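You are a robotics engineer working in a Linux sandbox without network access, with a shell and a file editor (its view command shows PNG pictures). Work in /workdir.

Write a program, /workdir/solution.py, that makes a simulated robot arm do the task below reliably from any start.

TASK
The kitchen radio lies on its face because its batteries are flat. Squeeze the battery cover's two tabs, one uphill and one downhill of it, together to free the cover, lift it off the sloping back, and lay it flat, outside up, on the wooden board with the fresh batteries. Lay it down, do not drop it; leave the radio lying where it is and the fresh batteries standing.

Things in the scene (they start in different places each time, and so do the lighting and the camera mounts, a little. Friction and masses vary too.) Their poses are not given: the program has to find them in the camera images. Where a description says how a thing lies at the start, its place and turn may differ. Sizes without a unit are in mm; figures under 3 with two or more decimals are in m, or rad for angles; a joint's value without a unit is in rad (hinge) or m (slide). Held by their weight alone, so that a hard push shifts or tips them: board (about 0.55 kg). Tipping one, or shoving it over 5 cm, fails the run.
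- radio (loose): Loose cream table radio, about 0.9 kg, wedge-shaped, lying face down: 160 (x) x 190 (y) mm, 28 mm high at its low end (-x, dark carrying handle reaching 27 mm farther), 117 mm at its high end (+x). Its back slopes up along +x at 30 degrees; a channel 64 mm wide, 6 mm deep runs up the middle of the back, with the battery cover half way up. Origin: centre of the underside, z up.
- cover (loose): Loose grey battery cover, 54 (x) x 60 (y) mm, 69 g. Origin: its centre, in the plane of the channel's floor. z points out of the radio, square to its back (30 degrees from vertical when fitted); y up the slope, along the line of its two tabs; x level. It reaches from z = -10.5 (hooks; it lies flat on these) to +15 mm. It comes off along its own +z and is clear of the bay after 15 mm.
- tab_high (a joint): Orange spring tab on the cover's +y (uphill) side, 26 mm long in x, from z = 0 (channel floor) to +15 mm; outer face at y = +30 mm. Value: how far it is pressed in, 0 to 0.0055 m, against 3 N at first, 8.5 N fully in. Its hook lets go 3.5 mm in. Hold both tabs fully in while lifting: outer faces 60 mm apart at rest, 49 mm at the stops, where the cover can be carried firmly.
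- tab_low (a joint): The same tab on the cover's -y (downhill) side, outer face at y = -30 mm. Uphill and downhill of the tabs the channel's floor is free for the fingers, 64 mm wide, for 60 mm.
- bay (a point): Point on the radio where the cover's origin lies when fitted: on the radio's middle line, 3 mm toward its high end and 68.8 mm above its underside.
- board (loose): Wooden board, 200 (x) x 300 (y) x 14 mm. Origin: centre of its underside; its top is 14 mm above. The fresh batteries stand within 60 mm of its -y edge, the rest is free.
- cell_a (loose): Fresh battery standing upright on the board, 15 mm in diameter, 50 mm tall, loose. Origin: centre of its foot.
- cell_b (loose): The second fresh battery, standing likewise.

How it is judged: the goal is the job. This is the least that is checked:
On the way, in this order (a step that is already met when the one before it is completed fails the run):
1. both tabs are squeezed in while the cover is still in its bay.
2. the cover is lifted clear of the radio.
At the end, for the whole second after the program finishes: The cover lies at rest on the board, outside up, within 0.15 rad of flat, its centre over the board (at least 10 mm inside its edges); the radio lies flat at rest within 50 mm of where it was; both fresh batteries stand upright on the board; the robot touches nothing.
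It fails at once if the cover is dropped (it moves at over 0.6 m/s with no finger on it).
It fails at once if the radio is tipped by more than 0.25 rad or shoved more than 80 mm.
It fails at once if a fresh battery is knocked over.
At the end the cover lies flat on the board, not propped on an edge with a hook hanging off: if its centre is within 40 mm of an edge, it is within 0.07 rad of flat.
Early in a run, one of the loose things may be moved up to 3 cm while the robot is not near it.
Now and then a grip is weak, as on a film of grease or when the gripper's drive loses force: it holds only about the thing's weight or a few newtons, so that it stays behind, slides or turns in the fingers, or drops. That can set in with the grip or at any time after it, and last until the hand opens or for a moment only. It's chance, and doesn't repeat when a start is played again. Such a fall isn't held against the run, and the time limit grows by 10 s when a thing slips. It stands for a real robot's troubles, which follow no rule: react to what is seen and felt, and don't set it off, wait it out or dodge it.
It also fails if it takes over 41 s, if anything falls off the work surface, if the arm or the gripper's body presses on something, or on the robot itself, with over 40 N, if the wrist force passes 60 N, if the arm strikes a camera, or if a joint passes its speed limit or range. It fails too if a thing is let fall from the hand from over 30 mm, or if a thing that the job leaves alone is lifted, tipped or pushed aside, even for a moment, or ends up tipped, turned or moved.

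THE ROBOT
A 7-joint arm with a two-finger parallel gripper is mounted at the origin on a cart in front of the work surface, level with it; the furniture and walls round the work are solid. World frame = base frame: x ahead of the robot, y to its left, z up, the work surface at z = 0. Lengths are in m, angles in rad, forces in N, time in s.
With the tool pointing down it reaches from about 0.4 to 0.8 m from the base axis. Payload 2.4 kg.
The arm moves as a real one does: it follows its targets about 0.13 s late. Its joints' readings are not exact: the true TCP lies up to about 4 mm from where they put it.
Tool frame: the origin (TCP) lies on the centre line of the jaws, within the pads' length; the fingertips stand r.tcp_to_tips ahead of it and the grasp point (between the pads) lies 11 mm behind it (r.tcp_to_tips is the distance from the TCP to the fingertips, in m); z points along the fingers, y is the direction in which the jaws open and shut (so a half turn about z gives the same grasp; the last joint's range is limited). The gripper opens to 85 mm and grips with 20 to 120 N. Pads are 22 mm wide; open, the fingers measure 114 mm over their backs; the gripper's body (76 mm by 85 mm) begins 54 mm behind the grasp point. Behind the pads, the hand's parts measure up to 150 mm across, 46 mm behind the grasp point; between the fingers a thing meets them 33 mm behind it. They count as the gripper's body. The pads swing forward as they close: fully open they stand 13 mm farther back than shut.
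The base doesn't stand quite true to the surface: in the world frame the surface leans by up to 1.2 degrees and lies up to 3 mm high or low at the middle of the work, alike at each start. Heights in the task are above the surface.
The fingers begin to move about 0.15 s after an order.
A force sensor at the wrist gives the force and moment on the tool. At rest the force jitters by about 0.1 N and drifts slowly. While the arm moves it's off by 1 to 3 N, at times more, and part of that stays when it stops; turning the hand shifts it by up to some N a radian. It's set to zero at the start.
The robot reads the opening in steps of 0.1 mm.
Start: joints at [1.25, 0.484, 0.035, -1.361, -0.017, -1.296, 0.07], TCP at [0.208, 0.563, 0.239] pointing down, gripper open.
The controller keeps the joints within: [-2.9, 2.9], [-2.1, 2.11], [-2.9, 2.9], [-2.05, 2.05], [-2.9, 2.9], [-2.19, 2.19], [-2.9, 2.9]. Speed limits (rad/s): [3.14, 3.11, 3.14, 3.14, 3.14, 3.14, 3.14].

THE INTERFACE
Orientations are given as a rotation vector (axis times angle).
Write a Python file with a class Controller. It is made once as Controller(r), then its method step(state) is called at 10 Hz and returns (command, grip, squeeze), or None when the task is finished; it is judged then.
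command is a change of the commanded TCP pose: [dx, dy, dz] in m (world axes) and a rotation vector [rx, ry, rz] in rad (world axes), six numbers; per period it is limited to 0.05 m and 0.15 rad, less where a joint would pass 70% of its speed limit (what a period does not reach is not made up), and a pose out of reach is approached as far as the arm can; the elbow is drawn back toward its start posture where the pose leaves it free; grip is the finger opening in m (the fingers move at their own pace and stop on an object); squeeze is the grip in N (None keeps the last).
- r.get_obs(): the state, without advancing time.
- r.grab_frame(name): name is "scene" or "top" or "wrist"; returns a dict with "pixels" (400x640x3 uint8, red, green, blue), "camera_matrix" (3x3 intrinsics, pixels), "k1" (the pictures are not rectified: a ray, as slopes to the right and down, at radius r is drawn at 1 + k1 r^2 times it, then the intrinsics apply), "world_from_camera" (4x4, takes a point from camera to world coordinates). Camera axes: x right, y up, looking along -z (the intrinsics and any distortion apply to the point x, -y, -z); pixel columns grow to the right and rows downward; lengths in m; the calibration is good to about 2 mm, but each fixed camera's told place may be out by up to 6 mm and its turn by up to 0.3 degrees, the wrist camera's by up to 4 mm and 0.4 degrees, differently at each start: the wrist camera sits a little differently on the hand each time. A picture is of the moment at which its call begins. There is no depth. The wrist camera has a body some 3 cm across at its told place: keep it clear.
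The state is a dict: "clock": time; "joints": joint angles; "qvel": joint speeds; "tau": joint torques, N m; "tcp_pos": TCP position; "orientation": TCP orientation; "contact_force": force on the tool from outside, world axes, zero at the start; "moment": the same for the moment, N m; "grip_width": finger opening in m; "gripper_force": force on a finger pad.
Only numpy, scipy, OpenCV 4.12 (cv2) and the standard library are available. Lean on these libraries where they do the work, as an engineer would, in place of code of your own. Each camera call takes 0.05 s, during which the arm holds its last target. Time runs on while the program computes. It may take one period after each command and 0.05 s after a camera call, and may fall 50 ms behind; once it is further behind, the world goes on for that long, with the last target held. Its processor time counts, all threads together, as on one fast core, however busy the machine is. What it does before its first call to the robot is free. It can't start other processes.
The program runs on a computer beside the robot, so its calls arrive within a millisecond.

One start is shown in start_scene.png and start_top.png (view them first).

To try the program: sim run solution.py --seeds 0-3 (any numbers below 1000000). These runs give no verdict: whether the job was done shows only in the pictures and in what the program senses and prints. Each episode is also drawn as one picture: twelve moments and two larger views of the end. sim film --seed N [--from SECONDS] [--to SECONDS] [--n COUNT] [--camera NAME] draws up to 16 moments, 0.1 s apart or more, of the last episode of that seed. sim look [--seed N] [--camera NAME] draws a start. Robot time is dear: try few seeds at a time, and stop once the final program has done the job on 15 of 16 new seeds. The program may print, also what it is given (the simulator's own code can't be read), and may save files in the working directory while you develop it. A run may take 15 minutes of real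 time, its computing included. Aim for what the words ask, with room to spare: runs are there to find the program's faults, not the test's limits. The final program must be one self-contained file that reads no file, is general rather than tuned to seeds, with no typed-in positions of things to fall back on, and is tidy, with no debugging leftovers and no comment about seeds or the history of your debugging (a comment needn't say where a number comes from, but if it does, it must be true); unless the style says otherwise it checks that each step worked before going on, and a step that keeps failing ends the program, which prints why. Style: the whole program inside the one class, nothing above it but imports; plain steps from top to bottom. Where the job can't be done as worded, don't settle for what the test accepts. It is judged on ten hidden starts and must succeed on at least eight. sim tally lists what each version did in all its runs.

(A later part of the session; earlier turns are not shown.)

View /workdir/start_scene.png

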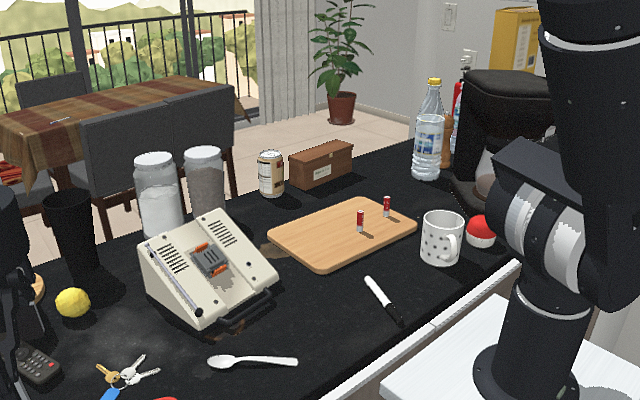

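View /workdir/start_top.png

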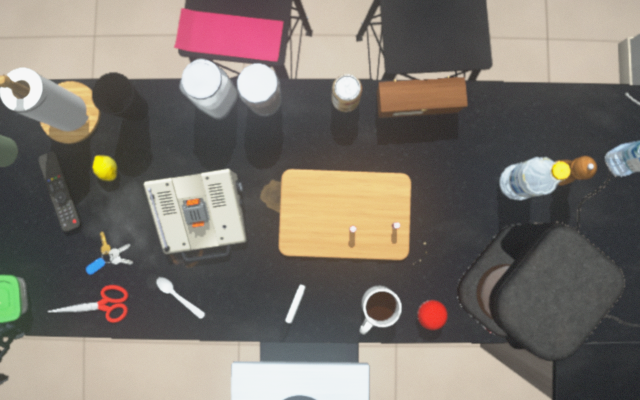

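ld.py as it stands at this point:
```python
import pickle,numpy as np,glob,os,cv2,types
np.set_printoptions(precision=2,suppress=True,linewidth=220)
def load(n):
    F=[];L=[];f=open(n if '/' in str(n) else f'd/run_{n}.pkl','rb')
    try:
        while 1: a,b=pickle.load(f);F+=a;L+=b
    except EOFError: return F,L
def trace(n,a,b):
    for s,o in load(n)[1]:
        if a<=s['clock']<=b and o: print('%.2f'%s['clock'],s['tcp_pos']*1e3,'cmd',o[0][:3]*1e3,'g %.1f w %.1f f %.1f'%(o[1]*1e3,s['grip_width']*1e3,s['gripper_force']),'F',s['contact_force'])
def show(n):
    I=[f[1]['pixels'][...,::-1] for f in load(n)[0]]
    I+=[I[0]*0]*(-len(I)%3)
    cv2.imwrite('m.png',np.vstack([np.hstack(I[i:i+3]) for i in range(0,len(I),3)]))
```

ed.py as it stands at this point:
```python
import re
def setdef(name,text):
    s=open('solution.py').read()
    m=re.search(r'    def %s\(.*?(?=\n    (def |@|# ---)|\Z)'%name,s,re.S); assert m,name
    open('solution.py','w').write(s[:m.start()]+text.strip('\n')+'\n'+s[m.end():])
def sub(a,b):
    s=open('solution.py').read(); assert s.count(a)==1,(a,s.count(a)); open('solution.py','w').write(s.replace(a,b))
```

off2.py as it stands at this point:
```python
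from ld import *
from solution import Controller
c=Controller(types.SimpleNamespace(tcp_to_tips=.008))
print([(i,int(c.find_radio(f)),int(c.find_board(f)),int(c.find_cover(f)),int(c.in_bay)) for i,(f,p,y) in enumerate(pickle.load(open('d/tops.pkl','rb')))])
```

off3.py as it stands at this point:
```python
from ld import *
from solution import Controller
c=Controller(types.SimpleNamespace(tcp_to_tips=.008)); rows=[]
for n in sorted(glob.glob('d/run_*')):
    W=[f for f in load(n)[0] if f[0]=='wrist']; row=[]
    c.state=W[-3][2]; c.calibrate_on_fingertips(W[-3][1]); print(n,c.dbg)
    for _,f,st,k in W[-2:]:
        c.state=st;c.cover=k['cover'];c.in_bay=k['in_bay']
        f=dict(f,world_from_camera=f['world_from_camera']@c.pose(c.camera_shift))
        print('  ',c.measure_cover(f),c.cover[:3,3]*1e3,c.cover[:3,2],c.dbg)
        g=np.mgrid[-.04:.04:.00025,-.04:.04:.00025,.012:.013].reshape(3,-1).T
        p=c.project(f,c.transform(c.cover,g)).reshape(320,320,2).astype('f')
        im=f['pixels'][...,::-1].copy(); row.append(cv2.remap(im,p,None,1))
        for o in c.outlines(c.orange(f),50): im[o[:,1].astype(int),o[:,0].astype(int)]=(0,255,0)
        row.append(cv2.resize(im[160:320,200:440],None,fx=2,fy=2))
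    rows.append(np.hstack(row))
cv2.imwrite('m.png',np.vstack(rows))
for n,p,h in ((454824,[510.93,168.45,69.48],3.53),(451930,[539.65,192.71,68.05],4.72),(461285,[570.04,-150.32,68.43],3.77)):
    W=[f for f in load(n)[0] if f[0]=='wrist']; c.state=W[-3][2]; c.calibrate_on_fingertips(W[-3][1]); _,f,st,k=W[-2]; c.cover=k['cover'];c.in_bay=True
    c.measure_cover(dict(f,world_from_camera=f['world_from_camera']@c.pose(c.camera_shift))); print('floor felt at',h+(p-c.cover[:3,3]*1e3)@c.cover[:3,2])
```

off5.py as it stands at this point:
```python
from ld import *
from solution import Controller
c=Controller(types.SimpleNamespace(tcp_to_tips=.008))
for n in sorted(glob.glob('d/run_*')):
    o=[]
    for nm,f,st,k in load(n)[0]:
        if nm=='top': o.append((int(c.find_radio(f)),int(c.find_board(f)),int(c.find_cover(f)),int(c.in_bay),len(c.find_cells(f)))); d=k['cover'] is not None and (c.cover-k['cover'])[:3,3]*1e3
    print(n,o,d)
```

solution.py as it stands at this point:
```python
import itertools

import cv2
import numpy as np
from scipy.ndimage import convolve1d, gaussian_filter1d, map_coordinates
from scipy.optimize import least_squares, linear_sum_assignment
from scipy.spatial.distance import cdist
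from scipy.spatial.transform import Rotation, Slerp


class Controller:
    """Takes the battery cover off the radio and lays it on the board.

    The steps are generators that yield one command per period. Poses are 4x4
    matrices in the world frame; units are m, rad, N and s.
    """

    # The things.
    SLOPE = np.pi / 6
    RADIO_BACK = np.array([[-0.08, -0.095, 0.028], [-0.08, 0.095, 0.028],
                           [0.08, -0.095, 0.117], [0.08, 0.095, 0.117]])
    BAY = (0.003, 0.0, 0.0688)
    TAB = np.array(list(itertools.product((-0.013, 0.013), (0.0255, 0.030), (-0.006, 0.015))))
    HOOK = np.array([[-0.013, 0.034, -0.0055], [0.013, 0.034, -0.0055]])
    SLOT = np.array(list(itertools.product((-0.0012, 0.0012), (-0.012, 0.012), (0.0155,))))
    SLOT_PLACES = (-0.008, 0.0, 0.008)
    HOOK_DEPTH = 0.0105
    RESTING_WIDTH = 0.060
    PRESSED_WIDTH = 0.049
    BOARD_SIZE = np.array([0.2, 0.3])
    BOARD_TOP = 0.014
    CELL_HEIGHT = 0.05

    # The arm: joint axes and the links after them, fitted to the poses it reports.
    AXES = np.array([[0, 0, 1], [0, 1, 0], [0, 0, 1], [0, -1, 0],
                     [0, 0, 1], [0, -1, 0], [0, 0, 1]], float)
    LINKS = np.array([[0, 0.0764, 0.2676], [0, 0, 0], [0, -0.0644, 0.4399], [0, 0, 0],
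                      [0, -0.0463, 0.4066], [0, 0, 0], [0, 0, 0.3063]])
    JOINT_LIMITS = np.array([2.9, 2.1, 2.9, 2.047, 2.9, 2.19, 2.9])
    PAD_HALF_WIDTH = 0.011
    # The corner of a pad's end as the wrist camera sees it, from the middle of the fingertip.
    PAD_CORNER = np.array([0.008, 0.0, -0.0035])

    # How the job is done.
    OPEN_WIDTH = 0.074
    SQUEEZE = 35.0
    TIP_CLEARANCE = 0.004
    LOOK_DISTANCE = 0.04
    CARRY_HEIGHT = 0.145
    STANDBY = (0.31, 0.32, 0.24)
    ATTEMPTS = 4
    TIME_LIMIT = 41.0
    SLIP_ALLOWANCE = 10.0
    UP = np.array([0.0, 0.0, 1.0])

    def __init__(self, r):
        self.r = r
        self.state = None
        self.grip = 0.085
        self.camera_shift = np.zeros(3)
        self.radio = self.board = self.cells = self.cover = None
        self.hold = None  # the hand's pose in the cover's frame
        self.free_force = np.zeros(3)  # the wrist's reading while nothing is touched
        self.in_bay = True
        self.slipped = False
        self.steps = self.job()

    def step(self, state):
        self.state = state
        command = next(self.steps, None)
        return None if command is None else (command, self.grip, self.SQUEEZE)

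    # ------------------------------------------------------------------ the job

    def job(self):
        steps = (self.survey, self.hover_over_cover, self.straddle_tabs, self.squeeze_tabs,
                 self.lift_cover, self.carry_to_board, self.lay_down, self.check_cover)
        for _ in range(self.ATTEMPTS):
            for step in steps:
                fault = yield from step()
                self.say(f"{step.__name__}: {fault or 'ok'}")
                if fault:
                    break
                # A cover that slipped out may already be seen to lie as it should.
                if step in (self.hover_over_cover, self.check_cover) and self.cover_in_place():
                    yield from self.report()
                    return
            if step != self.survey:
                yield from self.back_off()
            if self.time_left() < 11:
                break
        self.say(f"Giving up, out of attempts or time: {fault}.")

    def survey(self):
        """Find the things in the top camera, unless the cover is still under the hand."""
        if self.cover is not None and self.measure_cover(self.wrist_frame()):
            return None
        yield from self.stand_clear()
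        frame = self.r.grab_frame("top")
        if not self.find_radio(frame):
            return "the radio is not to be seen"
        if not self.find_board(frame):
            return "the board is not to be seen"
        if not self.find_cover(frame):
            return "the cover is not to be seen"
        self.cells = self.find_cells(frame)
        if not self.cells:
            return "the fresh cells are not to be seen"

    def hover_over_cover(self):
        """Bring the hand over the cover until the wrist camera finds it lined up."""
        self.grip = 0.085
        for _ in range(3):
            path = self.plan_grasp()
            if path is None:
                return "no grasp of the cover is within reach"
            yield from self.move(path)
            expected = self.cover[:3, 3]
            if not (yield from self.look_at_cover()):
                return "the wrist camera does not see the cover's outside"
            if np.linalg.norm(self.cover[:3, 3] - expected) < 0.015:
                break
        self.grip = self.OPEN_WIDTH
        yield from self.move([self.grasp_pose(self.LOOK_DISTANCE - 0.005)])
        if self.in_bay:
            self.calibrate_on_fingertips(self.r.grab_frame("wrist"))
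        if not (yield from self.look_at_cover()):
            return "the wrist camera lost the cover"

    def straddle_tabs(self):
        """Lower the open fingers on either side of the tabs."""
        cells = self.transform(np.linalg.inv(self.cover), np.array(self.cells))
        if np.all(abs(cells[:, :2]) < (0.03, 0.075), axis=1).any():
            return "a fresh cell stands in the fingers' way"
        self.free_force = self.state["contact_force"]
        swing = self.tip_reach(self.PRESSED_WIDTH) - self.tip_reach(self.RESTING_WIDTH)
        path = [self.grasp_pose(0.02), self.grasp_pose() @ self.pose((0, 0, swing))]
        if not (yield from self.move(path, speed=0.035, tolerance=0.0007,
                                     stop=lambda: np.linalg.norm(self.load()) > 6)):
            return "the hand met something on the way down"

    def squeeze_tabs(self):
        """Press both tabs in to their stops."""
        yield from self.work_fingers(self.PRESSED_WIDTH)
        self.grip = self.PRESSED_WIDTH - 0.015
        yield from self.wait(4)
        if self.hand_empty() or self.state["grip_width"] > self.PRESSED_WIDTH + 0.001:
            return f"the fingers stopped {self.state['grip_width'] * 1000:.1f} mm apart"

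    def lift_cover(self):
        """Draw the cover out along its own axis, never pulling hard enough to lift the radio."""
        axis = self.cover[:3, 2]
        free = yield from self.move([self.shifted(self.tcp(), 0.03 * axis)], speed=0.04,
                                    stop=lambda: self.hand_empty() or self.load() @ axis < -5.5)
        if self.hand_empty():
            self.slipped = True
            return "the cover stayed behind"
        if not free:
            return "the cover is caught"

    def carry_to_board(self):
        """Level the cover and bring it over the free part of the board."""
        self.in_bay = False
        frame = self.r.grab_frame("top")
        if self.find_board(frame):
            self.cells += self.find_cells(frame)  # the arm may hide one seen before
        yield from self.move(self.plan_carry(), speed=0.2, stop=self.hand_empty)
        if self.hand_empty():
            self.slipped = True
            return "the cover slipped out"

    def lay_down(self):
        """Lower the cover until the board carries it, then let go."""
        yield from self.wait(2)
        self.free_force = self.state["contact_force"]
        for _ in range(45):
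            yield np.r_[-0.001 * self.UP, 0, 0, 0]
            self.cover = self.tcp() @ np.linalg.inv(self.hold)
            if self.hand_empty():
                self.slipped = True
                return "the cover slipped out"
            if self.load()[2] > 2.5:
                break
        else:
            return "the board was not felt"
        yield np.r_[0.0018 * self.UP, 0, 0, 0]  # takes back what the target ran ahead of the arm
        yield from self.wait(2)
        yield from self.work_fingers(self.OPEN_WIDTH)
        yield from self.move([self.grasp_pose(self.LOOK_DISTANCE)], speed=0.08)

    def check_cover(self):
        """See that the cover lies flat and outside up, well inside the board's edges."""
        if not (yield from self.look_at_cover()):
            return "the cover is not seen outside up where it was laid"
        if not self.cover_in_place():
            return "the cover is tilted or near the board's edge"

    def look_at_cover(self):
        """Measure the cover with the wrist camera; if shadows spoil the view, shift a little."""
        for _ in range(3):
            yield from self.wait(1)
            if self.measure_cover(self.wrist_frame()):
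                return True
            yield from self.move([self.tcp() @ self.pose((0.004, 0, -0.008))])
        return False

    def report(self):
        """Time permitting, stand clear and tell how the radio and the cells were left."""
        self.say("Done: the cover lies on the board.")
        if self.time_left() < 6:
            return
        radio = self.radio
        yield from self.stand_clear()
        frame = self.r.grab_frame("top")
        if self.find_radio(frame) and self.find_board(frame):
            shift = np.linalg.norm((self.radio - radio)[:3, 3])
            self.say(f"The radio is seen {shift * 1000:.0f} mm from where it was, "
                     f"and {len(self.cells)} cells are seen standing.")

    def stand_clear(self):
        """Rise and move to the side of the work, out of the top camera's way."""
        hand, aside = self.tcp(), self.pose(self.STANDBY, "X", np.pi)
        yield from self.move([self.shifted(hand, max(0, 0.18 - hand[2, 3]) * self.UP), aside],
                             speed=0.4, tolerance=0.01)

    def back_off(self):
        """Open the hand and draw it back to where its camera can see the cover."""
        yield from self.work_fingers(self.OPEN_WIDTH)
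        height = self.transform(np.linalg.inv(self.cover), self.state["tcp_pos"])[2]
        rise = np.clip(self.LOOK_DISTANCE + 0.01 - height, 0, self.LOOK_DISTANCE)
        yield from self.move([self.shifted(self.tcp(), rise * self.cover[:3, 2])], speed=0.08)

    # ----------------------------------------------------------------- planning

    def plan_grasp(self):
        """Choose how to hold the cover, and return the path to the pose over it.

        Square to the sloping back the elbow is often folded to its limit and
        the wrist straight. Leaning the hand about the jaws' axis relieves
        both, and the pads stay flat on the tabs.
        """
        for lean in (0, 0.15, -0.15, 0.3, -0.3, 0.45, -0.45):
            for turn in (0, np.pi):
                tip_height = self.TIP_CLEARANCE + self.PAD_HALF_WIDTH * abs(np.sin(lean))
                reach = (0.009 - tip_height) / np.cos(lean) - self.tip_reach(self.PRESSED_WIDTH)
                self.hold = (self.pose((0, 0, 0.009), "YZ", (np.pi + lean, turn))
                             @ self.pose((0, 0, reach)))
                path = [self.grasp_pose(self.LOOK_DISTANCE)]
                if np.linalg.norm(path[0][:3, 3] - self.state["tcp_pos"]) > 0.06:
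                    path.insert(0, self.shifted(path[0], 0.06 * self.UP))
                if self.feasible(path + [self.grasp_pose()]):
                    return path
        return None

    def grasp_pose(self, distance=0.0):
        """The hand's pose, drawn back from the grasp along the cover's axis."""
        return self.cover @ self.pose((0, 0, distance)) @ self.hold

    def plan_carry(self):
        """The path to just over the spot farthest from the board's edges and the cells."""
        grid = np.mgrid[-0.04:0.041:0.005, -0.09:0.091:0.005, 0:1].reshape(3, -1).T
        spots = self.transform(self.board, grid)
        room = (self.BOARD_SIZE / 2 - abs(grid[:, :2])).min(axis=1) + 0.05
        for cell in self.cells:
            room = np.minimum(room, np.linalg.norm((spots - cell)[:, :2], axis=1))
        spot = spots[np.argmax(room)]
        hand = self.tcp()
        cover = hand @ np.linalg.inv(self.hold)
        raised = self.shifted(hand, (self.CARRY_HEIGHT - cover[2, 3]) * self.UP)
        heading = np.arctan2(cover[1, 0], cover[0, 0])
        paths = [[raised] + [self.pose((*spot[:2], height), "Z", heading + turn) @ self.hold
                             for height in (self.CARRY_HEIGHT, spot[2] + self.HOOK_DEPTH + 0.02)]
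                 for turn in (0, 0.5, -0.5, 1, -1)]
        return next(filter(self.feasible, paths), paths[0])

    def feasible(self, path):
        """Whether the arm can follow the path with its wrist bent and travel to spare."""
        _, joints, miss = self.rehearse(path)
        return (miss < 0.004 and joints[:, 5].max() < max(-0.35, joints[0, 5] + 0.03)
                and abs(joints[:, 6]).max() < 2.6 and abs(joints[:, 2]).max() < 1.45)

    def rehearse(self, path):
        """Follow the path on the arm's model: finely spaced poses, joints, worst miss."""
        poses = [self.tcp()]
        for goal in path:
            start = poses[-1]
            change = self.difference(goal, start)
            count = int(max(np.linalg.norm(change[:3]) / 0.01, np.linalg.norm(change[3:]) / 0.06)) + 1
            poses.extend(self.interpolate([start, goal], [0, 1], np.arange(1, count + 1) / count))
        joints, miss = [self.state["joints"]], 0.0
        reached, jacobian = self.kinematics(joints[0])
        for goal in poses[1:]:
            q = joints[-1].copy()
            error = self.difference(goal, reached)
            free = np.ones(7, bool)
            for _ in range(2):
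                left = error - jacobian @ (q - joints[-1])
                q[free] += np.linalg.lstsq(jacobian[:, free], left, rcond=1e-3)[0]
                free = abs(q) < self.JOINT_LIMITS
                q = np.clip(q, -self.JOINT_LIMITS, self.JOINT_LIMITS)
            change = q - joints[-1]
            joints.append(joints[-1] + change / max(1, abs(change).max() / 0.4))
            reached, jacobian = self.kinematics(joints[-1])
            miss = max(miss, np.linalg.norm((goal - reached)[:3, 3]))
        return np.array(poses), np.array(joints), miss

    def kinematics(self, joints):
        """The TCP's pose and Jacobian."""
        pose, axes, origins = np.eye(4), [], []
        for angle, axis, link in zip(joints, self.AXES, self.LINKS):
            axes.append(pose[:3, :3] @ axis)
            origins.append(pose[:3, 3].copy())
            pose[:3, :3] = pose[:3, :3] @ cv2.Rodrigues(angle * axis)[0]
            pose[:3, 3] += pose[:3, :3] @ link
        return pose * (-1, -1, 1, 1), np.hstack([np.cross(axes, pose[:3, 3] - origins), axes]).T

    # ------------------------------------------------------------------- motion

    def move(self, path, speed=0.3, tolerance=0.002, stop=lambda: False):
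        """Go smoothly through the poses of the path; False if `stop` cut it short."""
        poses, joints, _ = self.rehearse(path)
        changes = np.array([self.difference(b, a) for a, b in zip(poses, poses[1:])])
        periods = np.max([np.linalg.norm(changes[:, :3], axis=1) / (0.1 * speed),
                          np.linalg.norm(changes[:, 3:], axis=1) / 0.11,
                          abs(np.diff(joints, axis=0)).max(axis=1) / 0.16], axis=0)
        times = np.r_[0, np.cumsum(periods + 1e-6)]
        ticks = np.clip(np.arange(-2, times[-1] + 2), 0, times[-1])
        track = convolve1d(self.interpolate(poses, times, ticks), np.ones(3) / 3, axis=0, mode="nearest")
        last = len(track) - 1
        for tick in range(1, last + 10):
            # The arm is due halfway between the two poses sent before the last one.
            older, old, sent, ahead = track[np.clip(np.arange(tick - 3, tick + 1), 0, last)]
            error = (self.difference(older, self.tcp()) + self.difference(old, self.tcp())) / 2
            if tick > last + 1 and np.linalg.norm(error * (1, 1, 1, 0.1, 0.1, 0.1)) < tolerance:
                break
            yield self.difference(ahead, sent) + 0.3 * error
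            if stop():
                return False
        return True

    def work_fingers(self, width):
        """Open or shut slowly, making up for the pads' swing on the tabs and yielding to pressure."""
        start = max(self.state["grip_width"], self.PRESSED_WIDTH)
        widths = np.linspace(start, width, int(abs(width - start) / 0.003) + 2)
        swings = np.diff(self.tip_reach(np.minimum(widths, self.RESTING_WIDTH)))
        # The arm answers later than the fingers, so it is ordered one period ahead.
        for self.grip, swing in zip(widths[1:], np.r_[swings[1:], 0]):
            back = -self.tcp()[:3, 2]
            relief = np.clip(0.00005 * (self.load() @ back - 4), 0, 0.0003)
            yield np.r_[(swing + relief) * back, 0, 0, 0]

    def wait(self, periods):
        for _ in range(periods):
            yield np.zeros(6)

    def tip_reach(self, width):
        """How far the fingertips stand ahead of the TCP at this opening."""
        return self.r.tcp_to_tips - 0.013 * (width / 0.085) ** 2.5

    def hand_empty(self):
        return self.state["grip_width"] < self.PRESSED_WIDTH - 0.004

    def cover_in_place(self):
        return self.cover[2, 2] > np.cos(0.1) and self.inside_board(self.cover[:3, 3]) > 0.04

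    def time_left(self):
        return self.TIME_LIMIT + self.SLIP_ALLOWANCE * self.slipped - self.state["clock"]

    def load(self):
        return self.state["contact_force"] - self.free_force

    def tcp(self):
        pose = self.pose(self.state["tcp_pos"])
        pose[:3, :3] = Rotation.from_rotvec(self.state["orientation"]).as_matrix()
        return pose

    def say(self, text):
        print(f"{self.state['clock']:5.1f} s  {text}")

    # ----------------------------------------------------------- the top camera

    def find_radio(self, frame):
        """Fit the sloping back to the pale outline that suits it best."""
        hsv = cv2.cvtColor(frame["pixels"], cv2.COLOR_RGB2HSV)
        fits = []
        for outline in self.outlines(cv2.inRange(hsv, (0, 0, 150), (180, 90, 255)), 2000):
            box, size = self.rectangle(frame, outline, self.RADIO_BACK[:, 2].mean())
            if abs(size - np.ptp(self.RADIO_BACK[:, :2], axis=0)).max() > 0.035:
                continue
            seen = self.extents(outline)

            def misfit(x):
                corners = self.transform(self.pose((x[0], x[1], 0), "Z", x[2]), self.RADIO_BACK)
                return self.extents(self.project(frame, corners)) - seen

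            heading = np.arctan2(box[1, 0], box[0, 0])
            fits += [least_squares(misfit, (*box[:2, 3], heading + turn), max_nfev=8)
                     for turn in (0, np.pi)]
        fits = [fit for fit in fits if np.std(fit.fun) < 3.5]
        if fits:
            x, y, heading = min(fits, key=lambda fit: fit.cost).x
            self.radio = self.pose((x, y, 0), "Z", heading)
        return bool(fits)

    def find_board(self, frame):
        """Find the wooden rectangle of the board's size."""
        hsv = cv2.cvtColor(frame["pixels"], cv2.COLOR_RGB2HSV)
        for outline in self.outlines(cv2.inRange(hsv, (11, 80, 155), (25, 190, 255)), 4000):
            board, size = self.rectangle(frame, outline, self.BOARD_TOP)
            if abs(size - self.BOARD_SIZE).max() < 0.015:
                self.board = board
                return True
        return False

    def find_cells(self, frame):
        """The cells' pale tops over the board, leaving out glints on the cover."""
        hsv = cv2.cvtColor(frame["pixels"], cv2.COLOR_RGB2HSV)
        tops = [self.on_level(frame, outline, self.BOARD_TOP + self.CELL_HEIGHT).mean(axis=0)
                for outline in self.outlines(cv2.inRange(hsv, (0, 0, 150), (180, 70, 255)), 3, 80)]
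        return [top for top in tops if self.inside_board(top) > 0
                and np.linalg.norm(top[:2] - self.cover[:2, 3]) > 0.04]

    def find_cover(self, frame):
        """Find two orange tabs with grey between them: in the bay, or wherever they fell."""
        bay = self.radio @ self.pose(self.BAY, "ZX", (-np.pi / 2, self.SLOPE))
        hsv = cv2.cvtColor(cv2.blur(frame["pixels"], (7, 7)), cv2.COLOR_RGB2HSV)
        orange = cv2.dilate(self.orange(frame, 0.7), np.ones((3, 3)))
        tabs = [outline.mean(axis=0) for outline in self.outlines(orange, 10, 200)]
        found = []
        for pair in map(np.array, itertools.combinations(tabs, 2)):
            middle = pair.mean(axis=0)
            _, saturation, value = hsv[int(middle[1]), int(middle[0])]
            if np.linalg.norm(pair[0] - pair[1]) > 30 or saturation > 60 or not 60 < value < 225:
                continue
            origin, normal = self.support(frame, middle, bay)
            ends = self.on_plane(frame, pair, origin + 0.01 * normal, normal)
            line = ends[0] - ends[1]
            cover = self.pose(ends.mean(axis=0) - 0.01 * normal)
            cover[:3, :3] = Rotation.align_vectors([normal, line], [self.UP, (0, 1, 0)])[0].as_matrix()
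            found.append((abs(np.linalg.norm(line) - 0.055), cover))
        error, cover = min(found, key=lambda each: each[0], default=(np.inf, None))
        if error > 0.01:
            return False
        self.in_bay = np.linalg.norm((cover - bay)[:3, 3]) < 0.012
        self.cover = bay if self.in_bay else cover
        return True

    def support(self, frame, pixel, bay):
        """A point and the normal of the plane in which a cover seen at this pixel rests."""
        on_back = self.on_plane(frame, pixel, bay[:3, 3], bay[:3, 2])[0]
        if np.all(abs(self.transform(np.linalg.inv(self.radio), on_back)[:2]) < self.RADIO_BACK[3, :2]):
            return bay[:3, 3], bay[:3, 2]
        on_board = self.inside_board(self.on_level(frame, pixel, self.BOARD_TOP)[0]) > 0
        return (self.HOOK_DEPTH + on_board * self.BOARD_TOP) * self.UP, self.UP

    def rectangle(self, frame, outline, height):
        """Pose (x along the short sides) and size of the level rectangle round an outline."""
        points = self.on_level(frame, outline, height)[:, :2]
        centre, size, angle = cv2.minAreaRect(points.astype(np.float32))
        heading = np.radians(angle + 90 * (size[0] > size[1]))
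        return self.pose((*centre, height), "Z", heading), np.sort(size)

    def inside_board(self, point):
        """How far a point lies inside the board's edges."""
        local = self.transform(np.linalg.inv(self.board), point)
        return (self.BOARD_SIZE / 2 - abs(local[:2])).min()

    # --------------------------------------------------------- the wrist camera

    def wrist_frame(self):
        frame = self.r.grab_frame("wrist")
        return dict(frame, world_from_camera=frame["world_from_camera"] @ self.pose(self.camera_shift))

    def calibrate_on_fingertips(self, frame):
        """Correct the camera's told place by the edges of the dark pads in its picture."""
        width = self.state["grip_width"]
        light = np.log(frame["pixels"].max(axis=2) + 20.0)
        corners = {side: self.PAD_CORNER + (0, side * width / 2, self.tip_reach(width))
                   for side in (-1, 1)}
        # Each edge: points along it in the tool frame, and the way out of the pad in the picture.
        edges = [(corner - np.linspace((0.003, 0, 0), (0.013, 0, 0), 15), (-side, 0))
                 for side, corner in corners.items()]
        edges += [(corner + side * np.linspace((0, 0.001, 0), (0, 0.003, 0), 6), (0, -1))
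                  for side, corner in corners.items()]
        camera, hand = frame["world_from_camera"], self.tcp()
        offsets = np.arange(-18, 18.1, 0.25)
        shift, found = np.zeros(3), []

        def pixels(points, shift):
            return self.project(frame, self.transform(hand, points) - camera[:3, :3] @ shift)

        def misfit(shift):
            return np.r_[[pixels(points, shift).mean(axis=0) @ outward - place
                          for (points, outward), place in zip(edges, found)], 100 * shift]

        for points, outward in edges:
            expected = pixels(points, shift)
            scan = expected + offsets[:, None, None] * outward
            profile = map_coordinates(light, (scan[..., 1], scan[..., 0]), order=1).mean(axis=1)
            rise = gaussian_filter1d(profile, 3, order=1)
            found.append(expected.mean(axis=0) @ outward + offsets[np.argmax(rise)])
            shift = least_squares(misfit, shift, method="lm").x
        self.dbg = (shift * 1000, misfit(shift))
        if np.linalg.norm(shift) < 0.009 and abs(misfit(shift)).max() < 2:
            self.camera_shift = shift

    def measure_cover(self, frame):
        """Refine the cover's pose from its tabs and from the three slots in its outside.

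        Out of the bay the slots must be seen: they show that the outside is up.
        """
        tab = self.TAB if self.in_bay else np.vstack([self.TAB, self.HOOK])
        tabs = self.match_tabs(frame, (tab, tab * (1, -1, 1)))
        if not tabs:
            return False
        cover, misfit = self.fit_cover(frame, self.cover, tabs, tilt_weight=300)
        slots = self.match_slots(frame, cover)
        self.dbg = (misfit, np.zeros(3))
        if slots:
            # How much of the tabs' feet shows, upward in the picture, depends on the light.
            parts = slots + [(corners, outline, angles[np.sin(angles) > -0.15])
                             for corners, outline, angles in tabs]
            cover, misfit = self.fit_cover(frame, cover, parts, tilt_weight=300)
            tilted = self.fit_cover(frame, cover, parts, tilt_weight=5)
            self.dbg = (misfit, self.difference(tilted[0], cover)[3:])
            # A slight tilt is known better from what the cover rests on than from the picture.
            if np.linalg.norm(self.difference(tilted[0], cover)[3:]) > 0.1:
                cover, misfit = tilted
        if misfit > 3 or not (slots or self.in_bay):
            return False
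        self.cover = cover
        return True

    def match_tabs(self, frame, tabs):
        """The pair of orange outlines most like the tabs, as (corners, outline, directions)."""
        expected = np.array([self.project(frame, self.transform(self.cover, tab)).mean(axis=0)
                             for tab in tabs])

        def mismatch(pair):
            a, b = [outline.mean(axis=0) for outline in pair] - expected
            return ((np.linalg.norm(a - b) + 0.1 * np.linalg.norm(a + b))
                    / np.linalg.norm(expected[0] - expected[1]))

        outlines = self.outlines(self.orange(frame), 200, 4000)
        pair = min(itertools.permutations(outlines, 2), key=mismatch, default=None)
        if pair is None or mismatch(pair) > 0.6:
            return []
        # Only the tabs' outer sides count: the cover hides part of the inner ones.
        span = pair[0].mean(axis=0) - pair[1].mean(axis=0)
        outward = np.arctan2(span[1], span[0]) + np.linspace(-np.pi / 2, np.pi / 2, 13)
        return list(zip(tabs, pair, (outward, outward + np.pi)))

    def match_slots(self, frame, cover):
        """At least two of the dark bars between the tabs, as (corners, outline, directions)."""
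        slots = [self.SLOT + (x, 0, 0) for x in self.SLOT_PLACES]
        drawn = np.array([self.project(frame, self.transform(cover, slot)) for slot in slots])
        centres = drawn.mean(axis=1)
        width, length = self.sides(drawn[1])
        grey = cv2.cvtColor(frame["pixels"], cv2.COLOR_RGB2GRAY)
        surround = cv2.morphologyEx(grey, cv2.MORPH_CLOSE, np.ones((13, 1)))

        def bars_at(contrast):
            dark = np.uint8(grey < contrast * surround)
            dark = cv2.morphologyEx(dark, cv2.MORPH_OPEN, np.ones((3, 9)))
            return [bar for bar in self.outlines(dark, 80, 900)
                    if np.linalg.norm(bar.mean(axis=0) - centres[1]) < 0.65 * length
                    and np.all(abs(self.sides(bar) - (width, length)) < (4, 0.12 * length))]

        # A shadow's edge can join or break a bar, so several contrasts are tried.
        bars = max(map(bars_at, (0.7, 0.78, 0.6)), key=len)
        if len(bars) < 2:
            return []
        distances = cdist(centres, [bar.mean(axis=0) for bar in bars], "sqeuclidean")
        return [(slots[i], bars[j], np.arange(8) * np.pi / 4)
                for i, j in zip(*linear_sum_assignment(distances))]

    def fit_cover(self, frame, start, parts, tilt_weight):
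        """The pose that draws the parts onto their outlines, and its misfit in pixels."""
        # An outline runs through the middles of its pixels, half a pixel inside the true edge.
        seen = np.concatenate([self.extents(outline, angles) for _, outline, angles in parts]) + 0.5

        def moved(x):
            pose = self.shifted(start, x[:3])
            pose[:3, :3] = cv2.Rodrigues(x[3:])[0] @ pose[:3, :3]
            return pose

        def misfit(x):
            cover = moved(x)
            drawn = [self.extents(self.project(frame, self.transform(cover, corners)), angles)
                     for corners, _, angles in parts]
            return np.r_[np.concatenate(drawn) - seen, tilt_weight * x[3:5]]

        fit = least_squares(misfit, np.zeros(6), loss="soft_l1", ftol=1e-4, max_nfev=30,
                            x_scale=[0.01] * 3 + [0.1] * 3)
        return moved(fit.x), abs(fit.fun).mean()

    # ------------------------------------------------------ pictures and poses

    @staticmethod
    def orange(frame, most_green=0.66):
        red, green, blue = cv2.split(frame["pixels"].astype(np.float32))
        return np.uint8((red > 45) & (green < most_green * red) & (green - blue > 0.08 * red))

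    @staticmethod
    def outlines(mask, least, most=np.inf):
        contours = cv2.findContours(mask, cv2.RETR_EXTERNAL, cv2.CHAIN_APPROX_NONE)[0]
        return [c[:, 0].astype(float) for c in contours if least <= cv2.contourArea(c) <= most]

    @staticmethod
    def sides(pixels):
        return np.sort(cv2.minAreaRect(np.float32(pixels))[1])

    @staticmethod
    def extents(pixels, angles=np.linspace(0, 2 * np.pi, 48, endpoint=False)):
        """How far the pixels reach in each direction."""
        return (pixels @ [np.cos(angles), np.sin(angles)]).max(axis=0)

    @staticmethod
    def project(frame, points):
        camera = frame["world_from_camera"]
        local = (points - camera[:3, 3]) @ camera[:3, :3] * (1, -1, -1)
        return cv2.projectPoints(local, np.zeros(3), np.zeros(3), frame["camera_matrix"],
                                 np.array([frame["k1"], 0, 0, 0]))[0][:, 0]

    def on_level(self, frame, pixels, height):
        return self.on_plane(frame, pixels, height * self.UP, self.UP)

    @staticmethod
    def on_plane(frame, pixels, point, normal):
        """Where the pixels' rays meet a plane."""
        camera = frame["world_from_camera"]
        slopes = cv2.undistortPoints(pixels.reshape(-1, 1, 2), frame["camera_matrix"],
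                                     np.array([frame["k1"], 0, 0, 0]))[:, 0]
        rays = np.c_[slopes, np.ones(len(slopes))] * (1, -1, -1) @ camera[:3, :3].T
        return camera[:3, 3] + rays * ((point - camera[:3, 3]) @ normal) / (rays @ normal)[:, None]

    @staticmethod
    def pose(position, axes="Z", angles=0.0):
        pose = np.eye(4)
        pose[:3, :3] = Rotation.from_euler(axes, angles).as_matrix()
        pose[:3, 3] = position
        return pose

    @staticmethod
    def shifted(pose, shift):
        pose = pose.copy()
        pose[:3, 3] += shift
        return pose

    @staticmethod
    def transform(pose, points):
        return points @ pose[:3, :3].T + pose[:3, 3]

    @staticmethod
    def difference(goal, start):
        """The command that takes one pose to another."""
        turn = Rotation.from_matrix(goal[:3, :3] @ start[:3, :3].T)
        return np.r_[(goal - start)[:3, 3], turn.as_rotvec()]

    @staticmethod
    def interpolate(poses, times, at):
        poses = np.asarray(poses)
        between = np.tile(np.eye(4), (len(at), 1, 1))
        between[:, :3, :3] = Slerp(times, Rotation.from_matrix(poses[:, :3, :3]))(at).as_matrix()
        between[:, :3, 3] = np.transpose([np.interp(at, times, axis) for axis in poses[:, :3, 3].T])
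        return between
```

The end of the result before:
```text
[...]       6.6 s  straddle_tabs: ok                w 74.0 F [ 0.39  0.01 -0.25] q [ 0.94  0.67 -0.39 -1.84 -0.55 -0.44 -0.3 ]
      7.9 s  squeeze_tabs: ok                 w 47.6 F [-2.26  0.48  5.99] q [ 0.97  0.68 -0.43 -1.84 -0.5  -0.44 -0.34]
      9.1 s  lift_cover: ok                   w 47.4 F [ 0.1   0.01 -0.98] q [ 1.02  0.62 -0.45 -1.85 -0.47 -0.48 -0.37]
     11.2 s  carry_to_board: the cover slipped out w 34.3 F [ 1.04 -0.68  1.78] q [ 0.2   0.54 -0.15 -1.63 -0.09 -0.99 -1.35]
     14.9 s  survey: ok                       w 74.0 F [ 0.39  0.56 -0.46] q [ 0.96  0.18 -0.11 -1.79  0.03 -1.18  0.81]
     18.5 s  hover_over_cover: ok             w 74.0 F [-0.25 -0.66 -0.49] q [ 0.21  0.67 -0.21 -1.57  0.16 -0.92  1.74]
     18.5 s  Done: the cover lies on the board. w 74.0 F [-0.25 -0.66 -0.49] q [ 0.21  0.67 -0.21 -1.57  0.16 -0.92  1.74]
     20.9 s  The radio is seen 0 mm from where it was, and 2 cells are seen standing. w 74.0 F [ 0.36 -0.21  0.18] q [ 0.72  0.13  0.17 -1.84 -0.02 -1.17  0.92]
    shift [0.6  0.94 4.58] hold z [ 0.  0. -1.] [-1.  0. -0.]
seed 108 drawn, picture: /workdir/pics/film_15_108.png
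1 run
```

```bash
cd /workdir; python3 -c "
from ld import *
a=load(449705)[0];b=load(439587)[0];c=load(451879)[0]
I=[f[1]['pixels'][...,::-1] for f in (a[4],a[5],b[-2],b[-1],c[-2],c[-1])]
I[1]=cv2.resize(I[1][150:283,110:323],(640,400),interpolation=cv2.INTER_CUBIC)
cv2.imwrite('m.png',np.vstack([np.hstack(I[i:i+2]) for i in (0,2,4)]))"
```

View /workdir/m.png

View /workdir/pics/film_14_107.png

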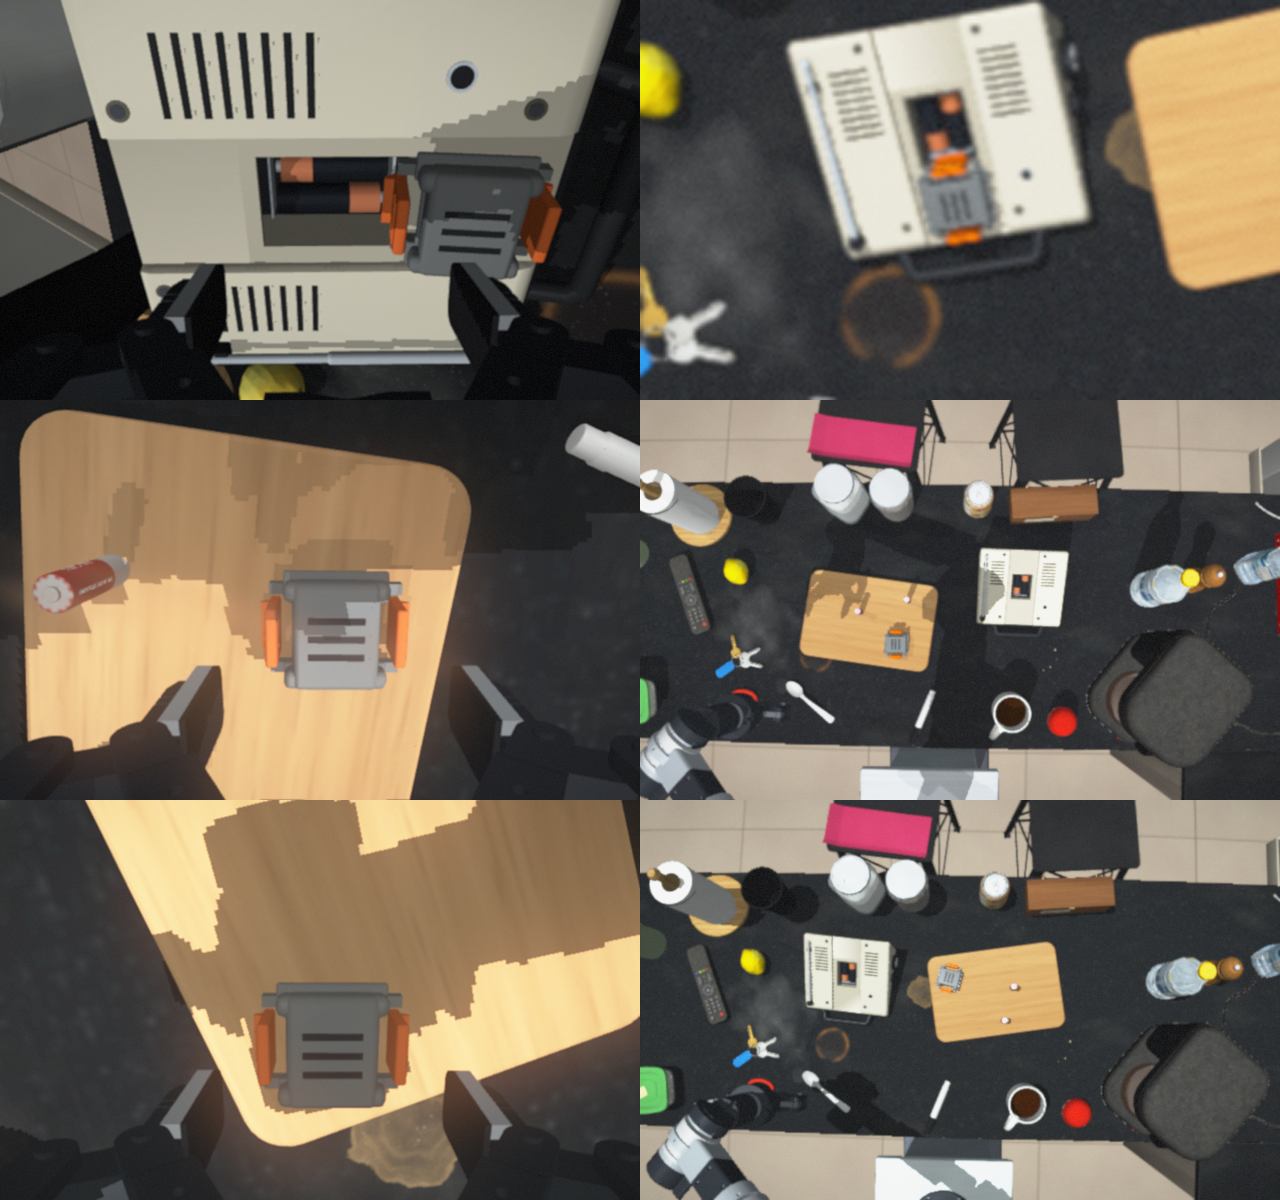

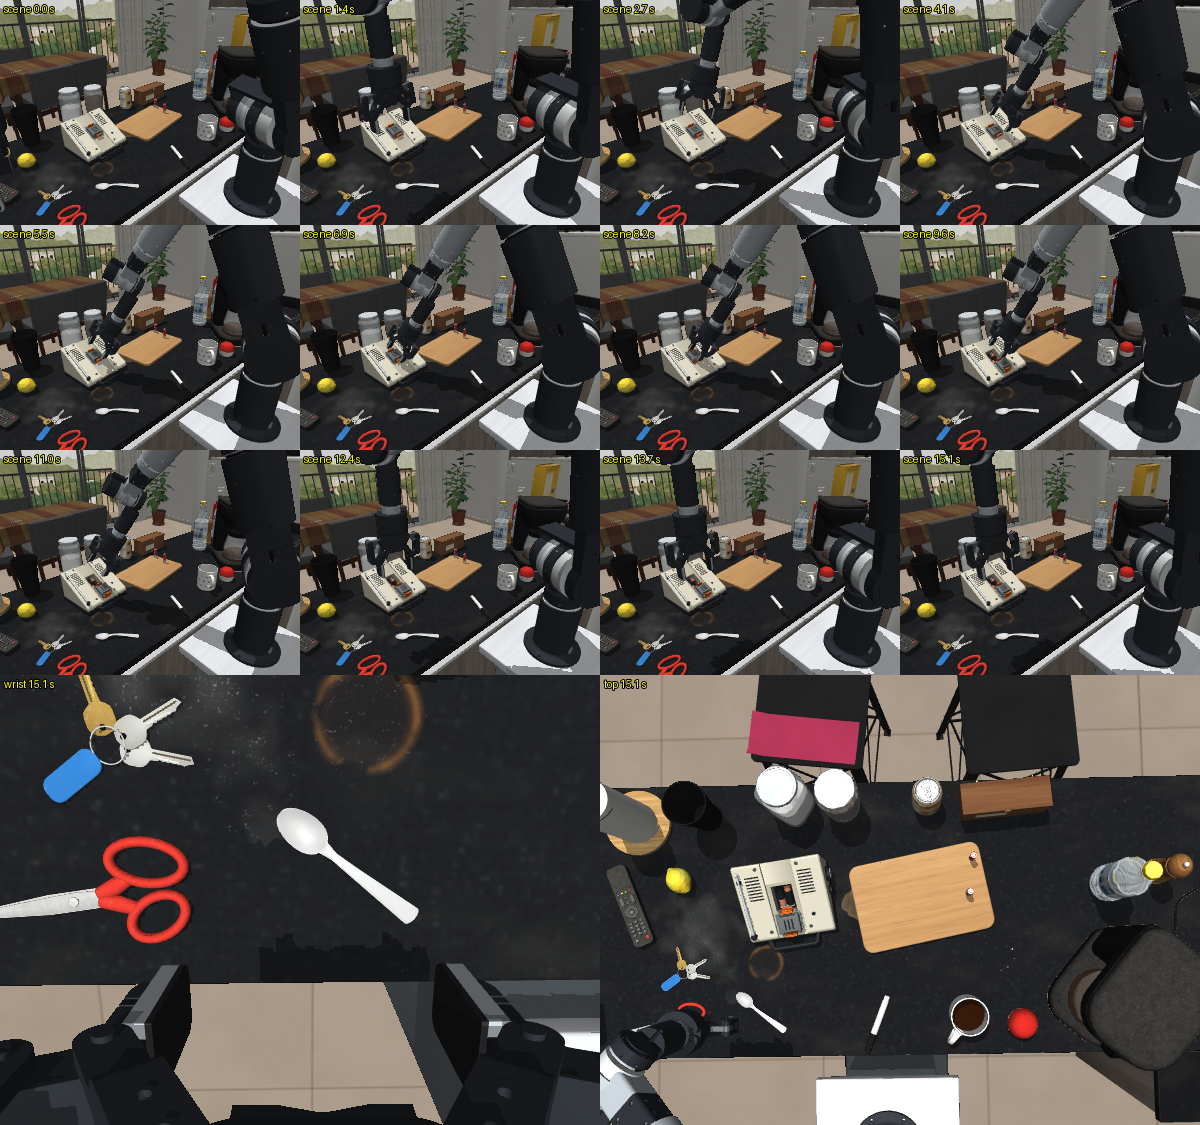

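```bash
cd /workdir; for s in $(seq 200 299); do p=$(sim look --seed $s --camera top | awk '{print $2}'); mv $p tops/$s.png; done
cat > e8.py <<'E'
from ed import *
setdef('find_cells','''
    def find_cells(self, frame):
        """The two brightest pale spots over the board, leaving out glints on the cover."""
        whiteness = cv2.blur(frame["pixels"].min(axis=2), (3, 3))
        spots = []
        for outline in self.outlines(np.uint8(whiteness > 165), 1, 80):
            top = self.on_level(frame, outline, self.BOARD_TOP + self.CELL_HEIGHT).mean(axis=0)
            if self.inside_board(top) > 0 and np.linalg.norm(top[:2] - self.cover[:2, 3]) > 0.04:
                column, row = np.rint(outline.mean(axis=0)).astype(int)
                spots.append((whiteness[row, column], top))
        return [top for _, top in sorted(spots, key=lambda spot: spot[0])[-2:]]
''')
sub('''        orange = cv2.dilate(self.orange(frame, 0.7), np.ones((3, 3)))
        tabs = [outline.mean(axis=0) for outline in self.outlines(orange, 10, 200)]
''','''        tabs = []
        for most_green in (0.7, 0.6, 0.5):
            _, _, stats, centres = cv2.connectedComponentsWithStats(self.orange(frame, most_green))
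            areas = stats[:, cv2.CC_STAT_AREA]
            tabs.extend(centres[(areas > 12) & (areas < 130)])
''')
sub("            if np.linalg.norm(pair[0] - pair[1]) > 30 or saturation > 60 or not 60 < value < 225:","            if not (15 < np.linalg.norm(pair[0] - pair[1]) < 30 and saturation < 60 < value < 225):")
sub("def orange(frame, most_green=0.66):\n",'def orange(frame, most_green):\n        """Mask of orange pixels. Less green shuts out the old cells\' copper; glare needs more."""\n')
sub("def match_tabs(self, frame, tabs):","def match_tabs(self, frame, most_green):")
sub('''directions)."""
        expected =''','''directions)."""
        tab = self.TAB if self.in_bay else np.vstack([self.TAB, self.HOOK])
        tabs = (tab, tab * (1, -1, 1))
        expected =''')
sub("self.orange(frame), 200","self.orange(frame, most_green), 200")
sub('''        tab = self.TAB if self.in_bay else np.vstack([self.TAB, self.HOOK])
        tabs = self.match_tabs(frame, (tab, tab * (1, -1, 1)))
        if not tabs:
            return False
        cover, misfit = self.fit_cover(frame, self.cover, tabs, tilt_weight=300)
''','''        matches = [self.match_tabs(frame, most_green) for most_green in (0.66, 0.5)]
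        fits = [(*self.fit_cover(frame, self.cover, tabs, tilt_weight=300), tabs)
                for tabs in matches if tabs]
        if not fits:
            return False
        cover, misfit, tabs = min(fits, key=lambda fit: max(fit[1], 1.2))
''')
sub('''        if self.hand_empty():
            self.slipped = True
            return "the cover stayed behind"''','''        if self.hand_empty():
            self.slipped = True
            return "the cover stayed behind or slid out"''')
E
python3 e8.py; sed -i 's/c.orange(f)/c.orange(f,.66)/; s/glob.glob(.d\/run_\*.)/[x for x in glob.glob("d\/run_*") if x[6:12] not in ("449705","451879")]/' off3.py
cat > off2.py <<'E'
from ld import *
import time
from solution import Controller
c=Controller(types.SimpleNamespace(tcp_to_tips=.008)); f0=pickle.load(open('d/p.pkl','rb'))['top']; f0['world_from_camera'][2,3]=1.395; bad=[];T=[];Y=[]
for n in sorted(glob.glob('tops/*')):
    f=dict(f0,pixels=cv2.imread(n)[...,::-1].copy()); t=time.time()
    o=(c.find_radio(f),c.find_board(f),c.find_cover(f),bool(c.in_bay),len(c.find_cells(f))==2,bool(c.radio[0,0]>.9)); T.append(time.time()-t)
    Y+=[c.transform(np.linalg.inv(c.board),x)[1]*np.sign(c.board[0,0])+.15 for x in c.find_cells(f)]
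    if not all(o): print(n,o);bad.append(cv2.imread(n))
print(len(T),max(T),min(Y),max(Y),np.mean(np.array(Y)>.065))
if bad: cv2.imwrite('m.png',np.vstack(bad[:4]))
E
python3 off2.py; python3 off5.py; python3 off3.py | grep -c True
python3 -c "
from ld import *
from solution import Controller
c=Controller(types.SimpleNamespace(tcp_to_tips=.008)); a=load(449705)[0]
f=a[5][1];print(c.find_radio(f),c.find_board(f),c.find_cover(f),c.in_bay);print(c.cover*[1,1,1,1e3])
f=a[4][1];print(c.measure_cover(f),c.dbg);print(c.cover*[1,1,1,1e3])"
```

```text
tops/27.png (True, True, True, False, True, False)
140 0.03974127769470215 0.019662217508017527 0.17100216391079795 0.6928571428571428
d/run_439587.pkl [(1, 1, 1, 1, 2), (1, 1, 0, 1, 2), (1, 1, 1, 0, 2)] [-4.68 -7.98 -2.7 ]
d/run_441900.pkl [(1, 1, 1, 1, 2), (1, 1, 0, 1, 2), (1, 1, 1, 0, 2)] [-4.62 -5.37  0.24]
d/run_448601.pkl [(1, 1, 1, 1, 2), (1, 1, 1, 0, 2), (1, 1, 1, 0, 2)] [-11.5   -1.64   0.93]
d/run_449705.pkl [(1, 1, 1, 1, 2), (1, 1, 1, 0, 2), (1, 1, 1, 0, 2), (1, 1, 1, 0, 2)] [-47.42 -12.11 -33.33]
d/run_451879.pkl [(1, 1, 1, 1, 2), (1, 1, 1, 0, 2), (1, 1, 1, 0, 2), (1, 1, 1, 0, 2)] [-3.45 -8.19 -2.52]
d/run_451930.pkl [(1, 1, 1, 1, 2), (1, 1, 1, 0, 2)] [-16.32   3.47  -8.07]
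d/run_453344.pkl [(1, 1, 1, 1, 2), (1, 1, 0, 1, 2), (1, 1, 1, 0, 2)] [-1.4  -7.64 -2.15]
d/run_454824.pkl [(1, 1, 1, 1, 2), (1, 1, 0, 1, 2)] [-6.95 -2.35 -0.68]
d/run_459125.pkl [(1, 1, 1, 1, 2), (1, 1, 0, 1, 2), (1, 1, 1, 0, 2)] [ 0.03  4.95 -0.38]
d/run_459895.pkl [(1, 1, 1, 1, 2), (1, 1, 1, 0, 2), (1, 1, 1, 0, 2)] [ 1.36 13.48 -1.16]
d/run_461285.pkl [(1, 1, 1, 1, 2), (1, 1, 1, 1, 2)] [2.29 0.17 0.37]
d/run_473258.pkl [(1, 1, 1, 1, 2), (1, 1, 0, 1, 2)] [1.   5.01 1.43]
d/run_479265.pkl [(1, 1, 1, 1, 2), (1, 1, 1, 0, 2), (1, 1, 1, 0, 2)] [ 3.66  6.21 -0.99]
22
True True True False
[[   0.08    0.86   -0.5   504.35]
 [  -1.      0.05   -0.06  202.33]
 [  -0.03    0.5     0.87   40.09]
 [   0.      0.      0.   1000.  ]]
True (np.float64(1.0064318133933523), array([-0.05,  0.05,  0.02]))
[[   0.08    0.88   -0.47  503.06]
 [  -1.      0.06   -0.07  207.  ]
 [  -0.03    0.48    0.88   50.02]
 [   0.      0.      0.   1000.  ]]
```

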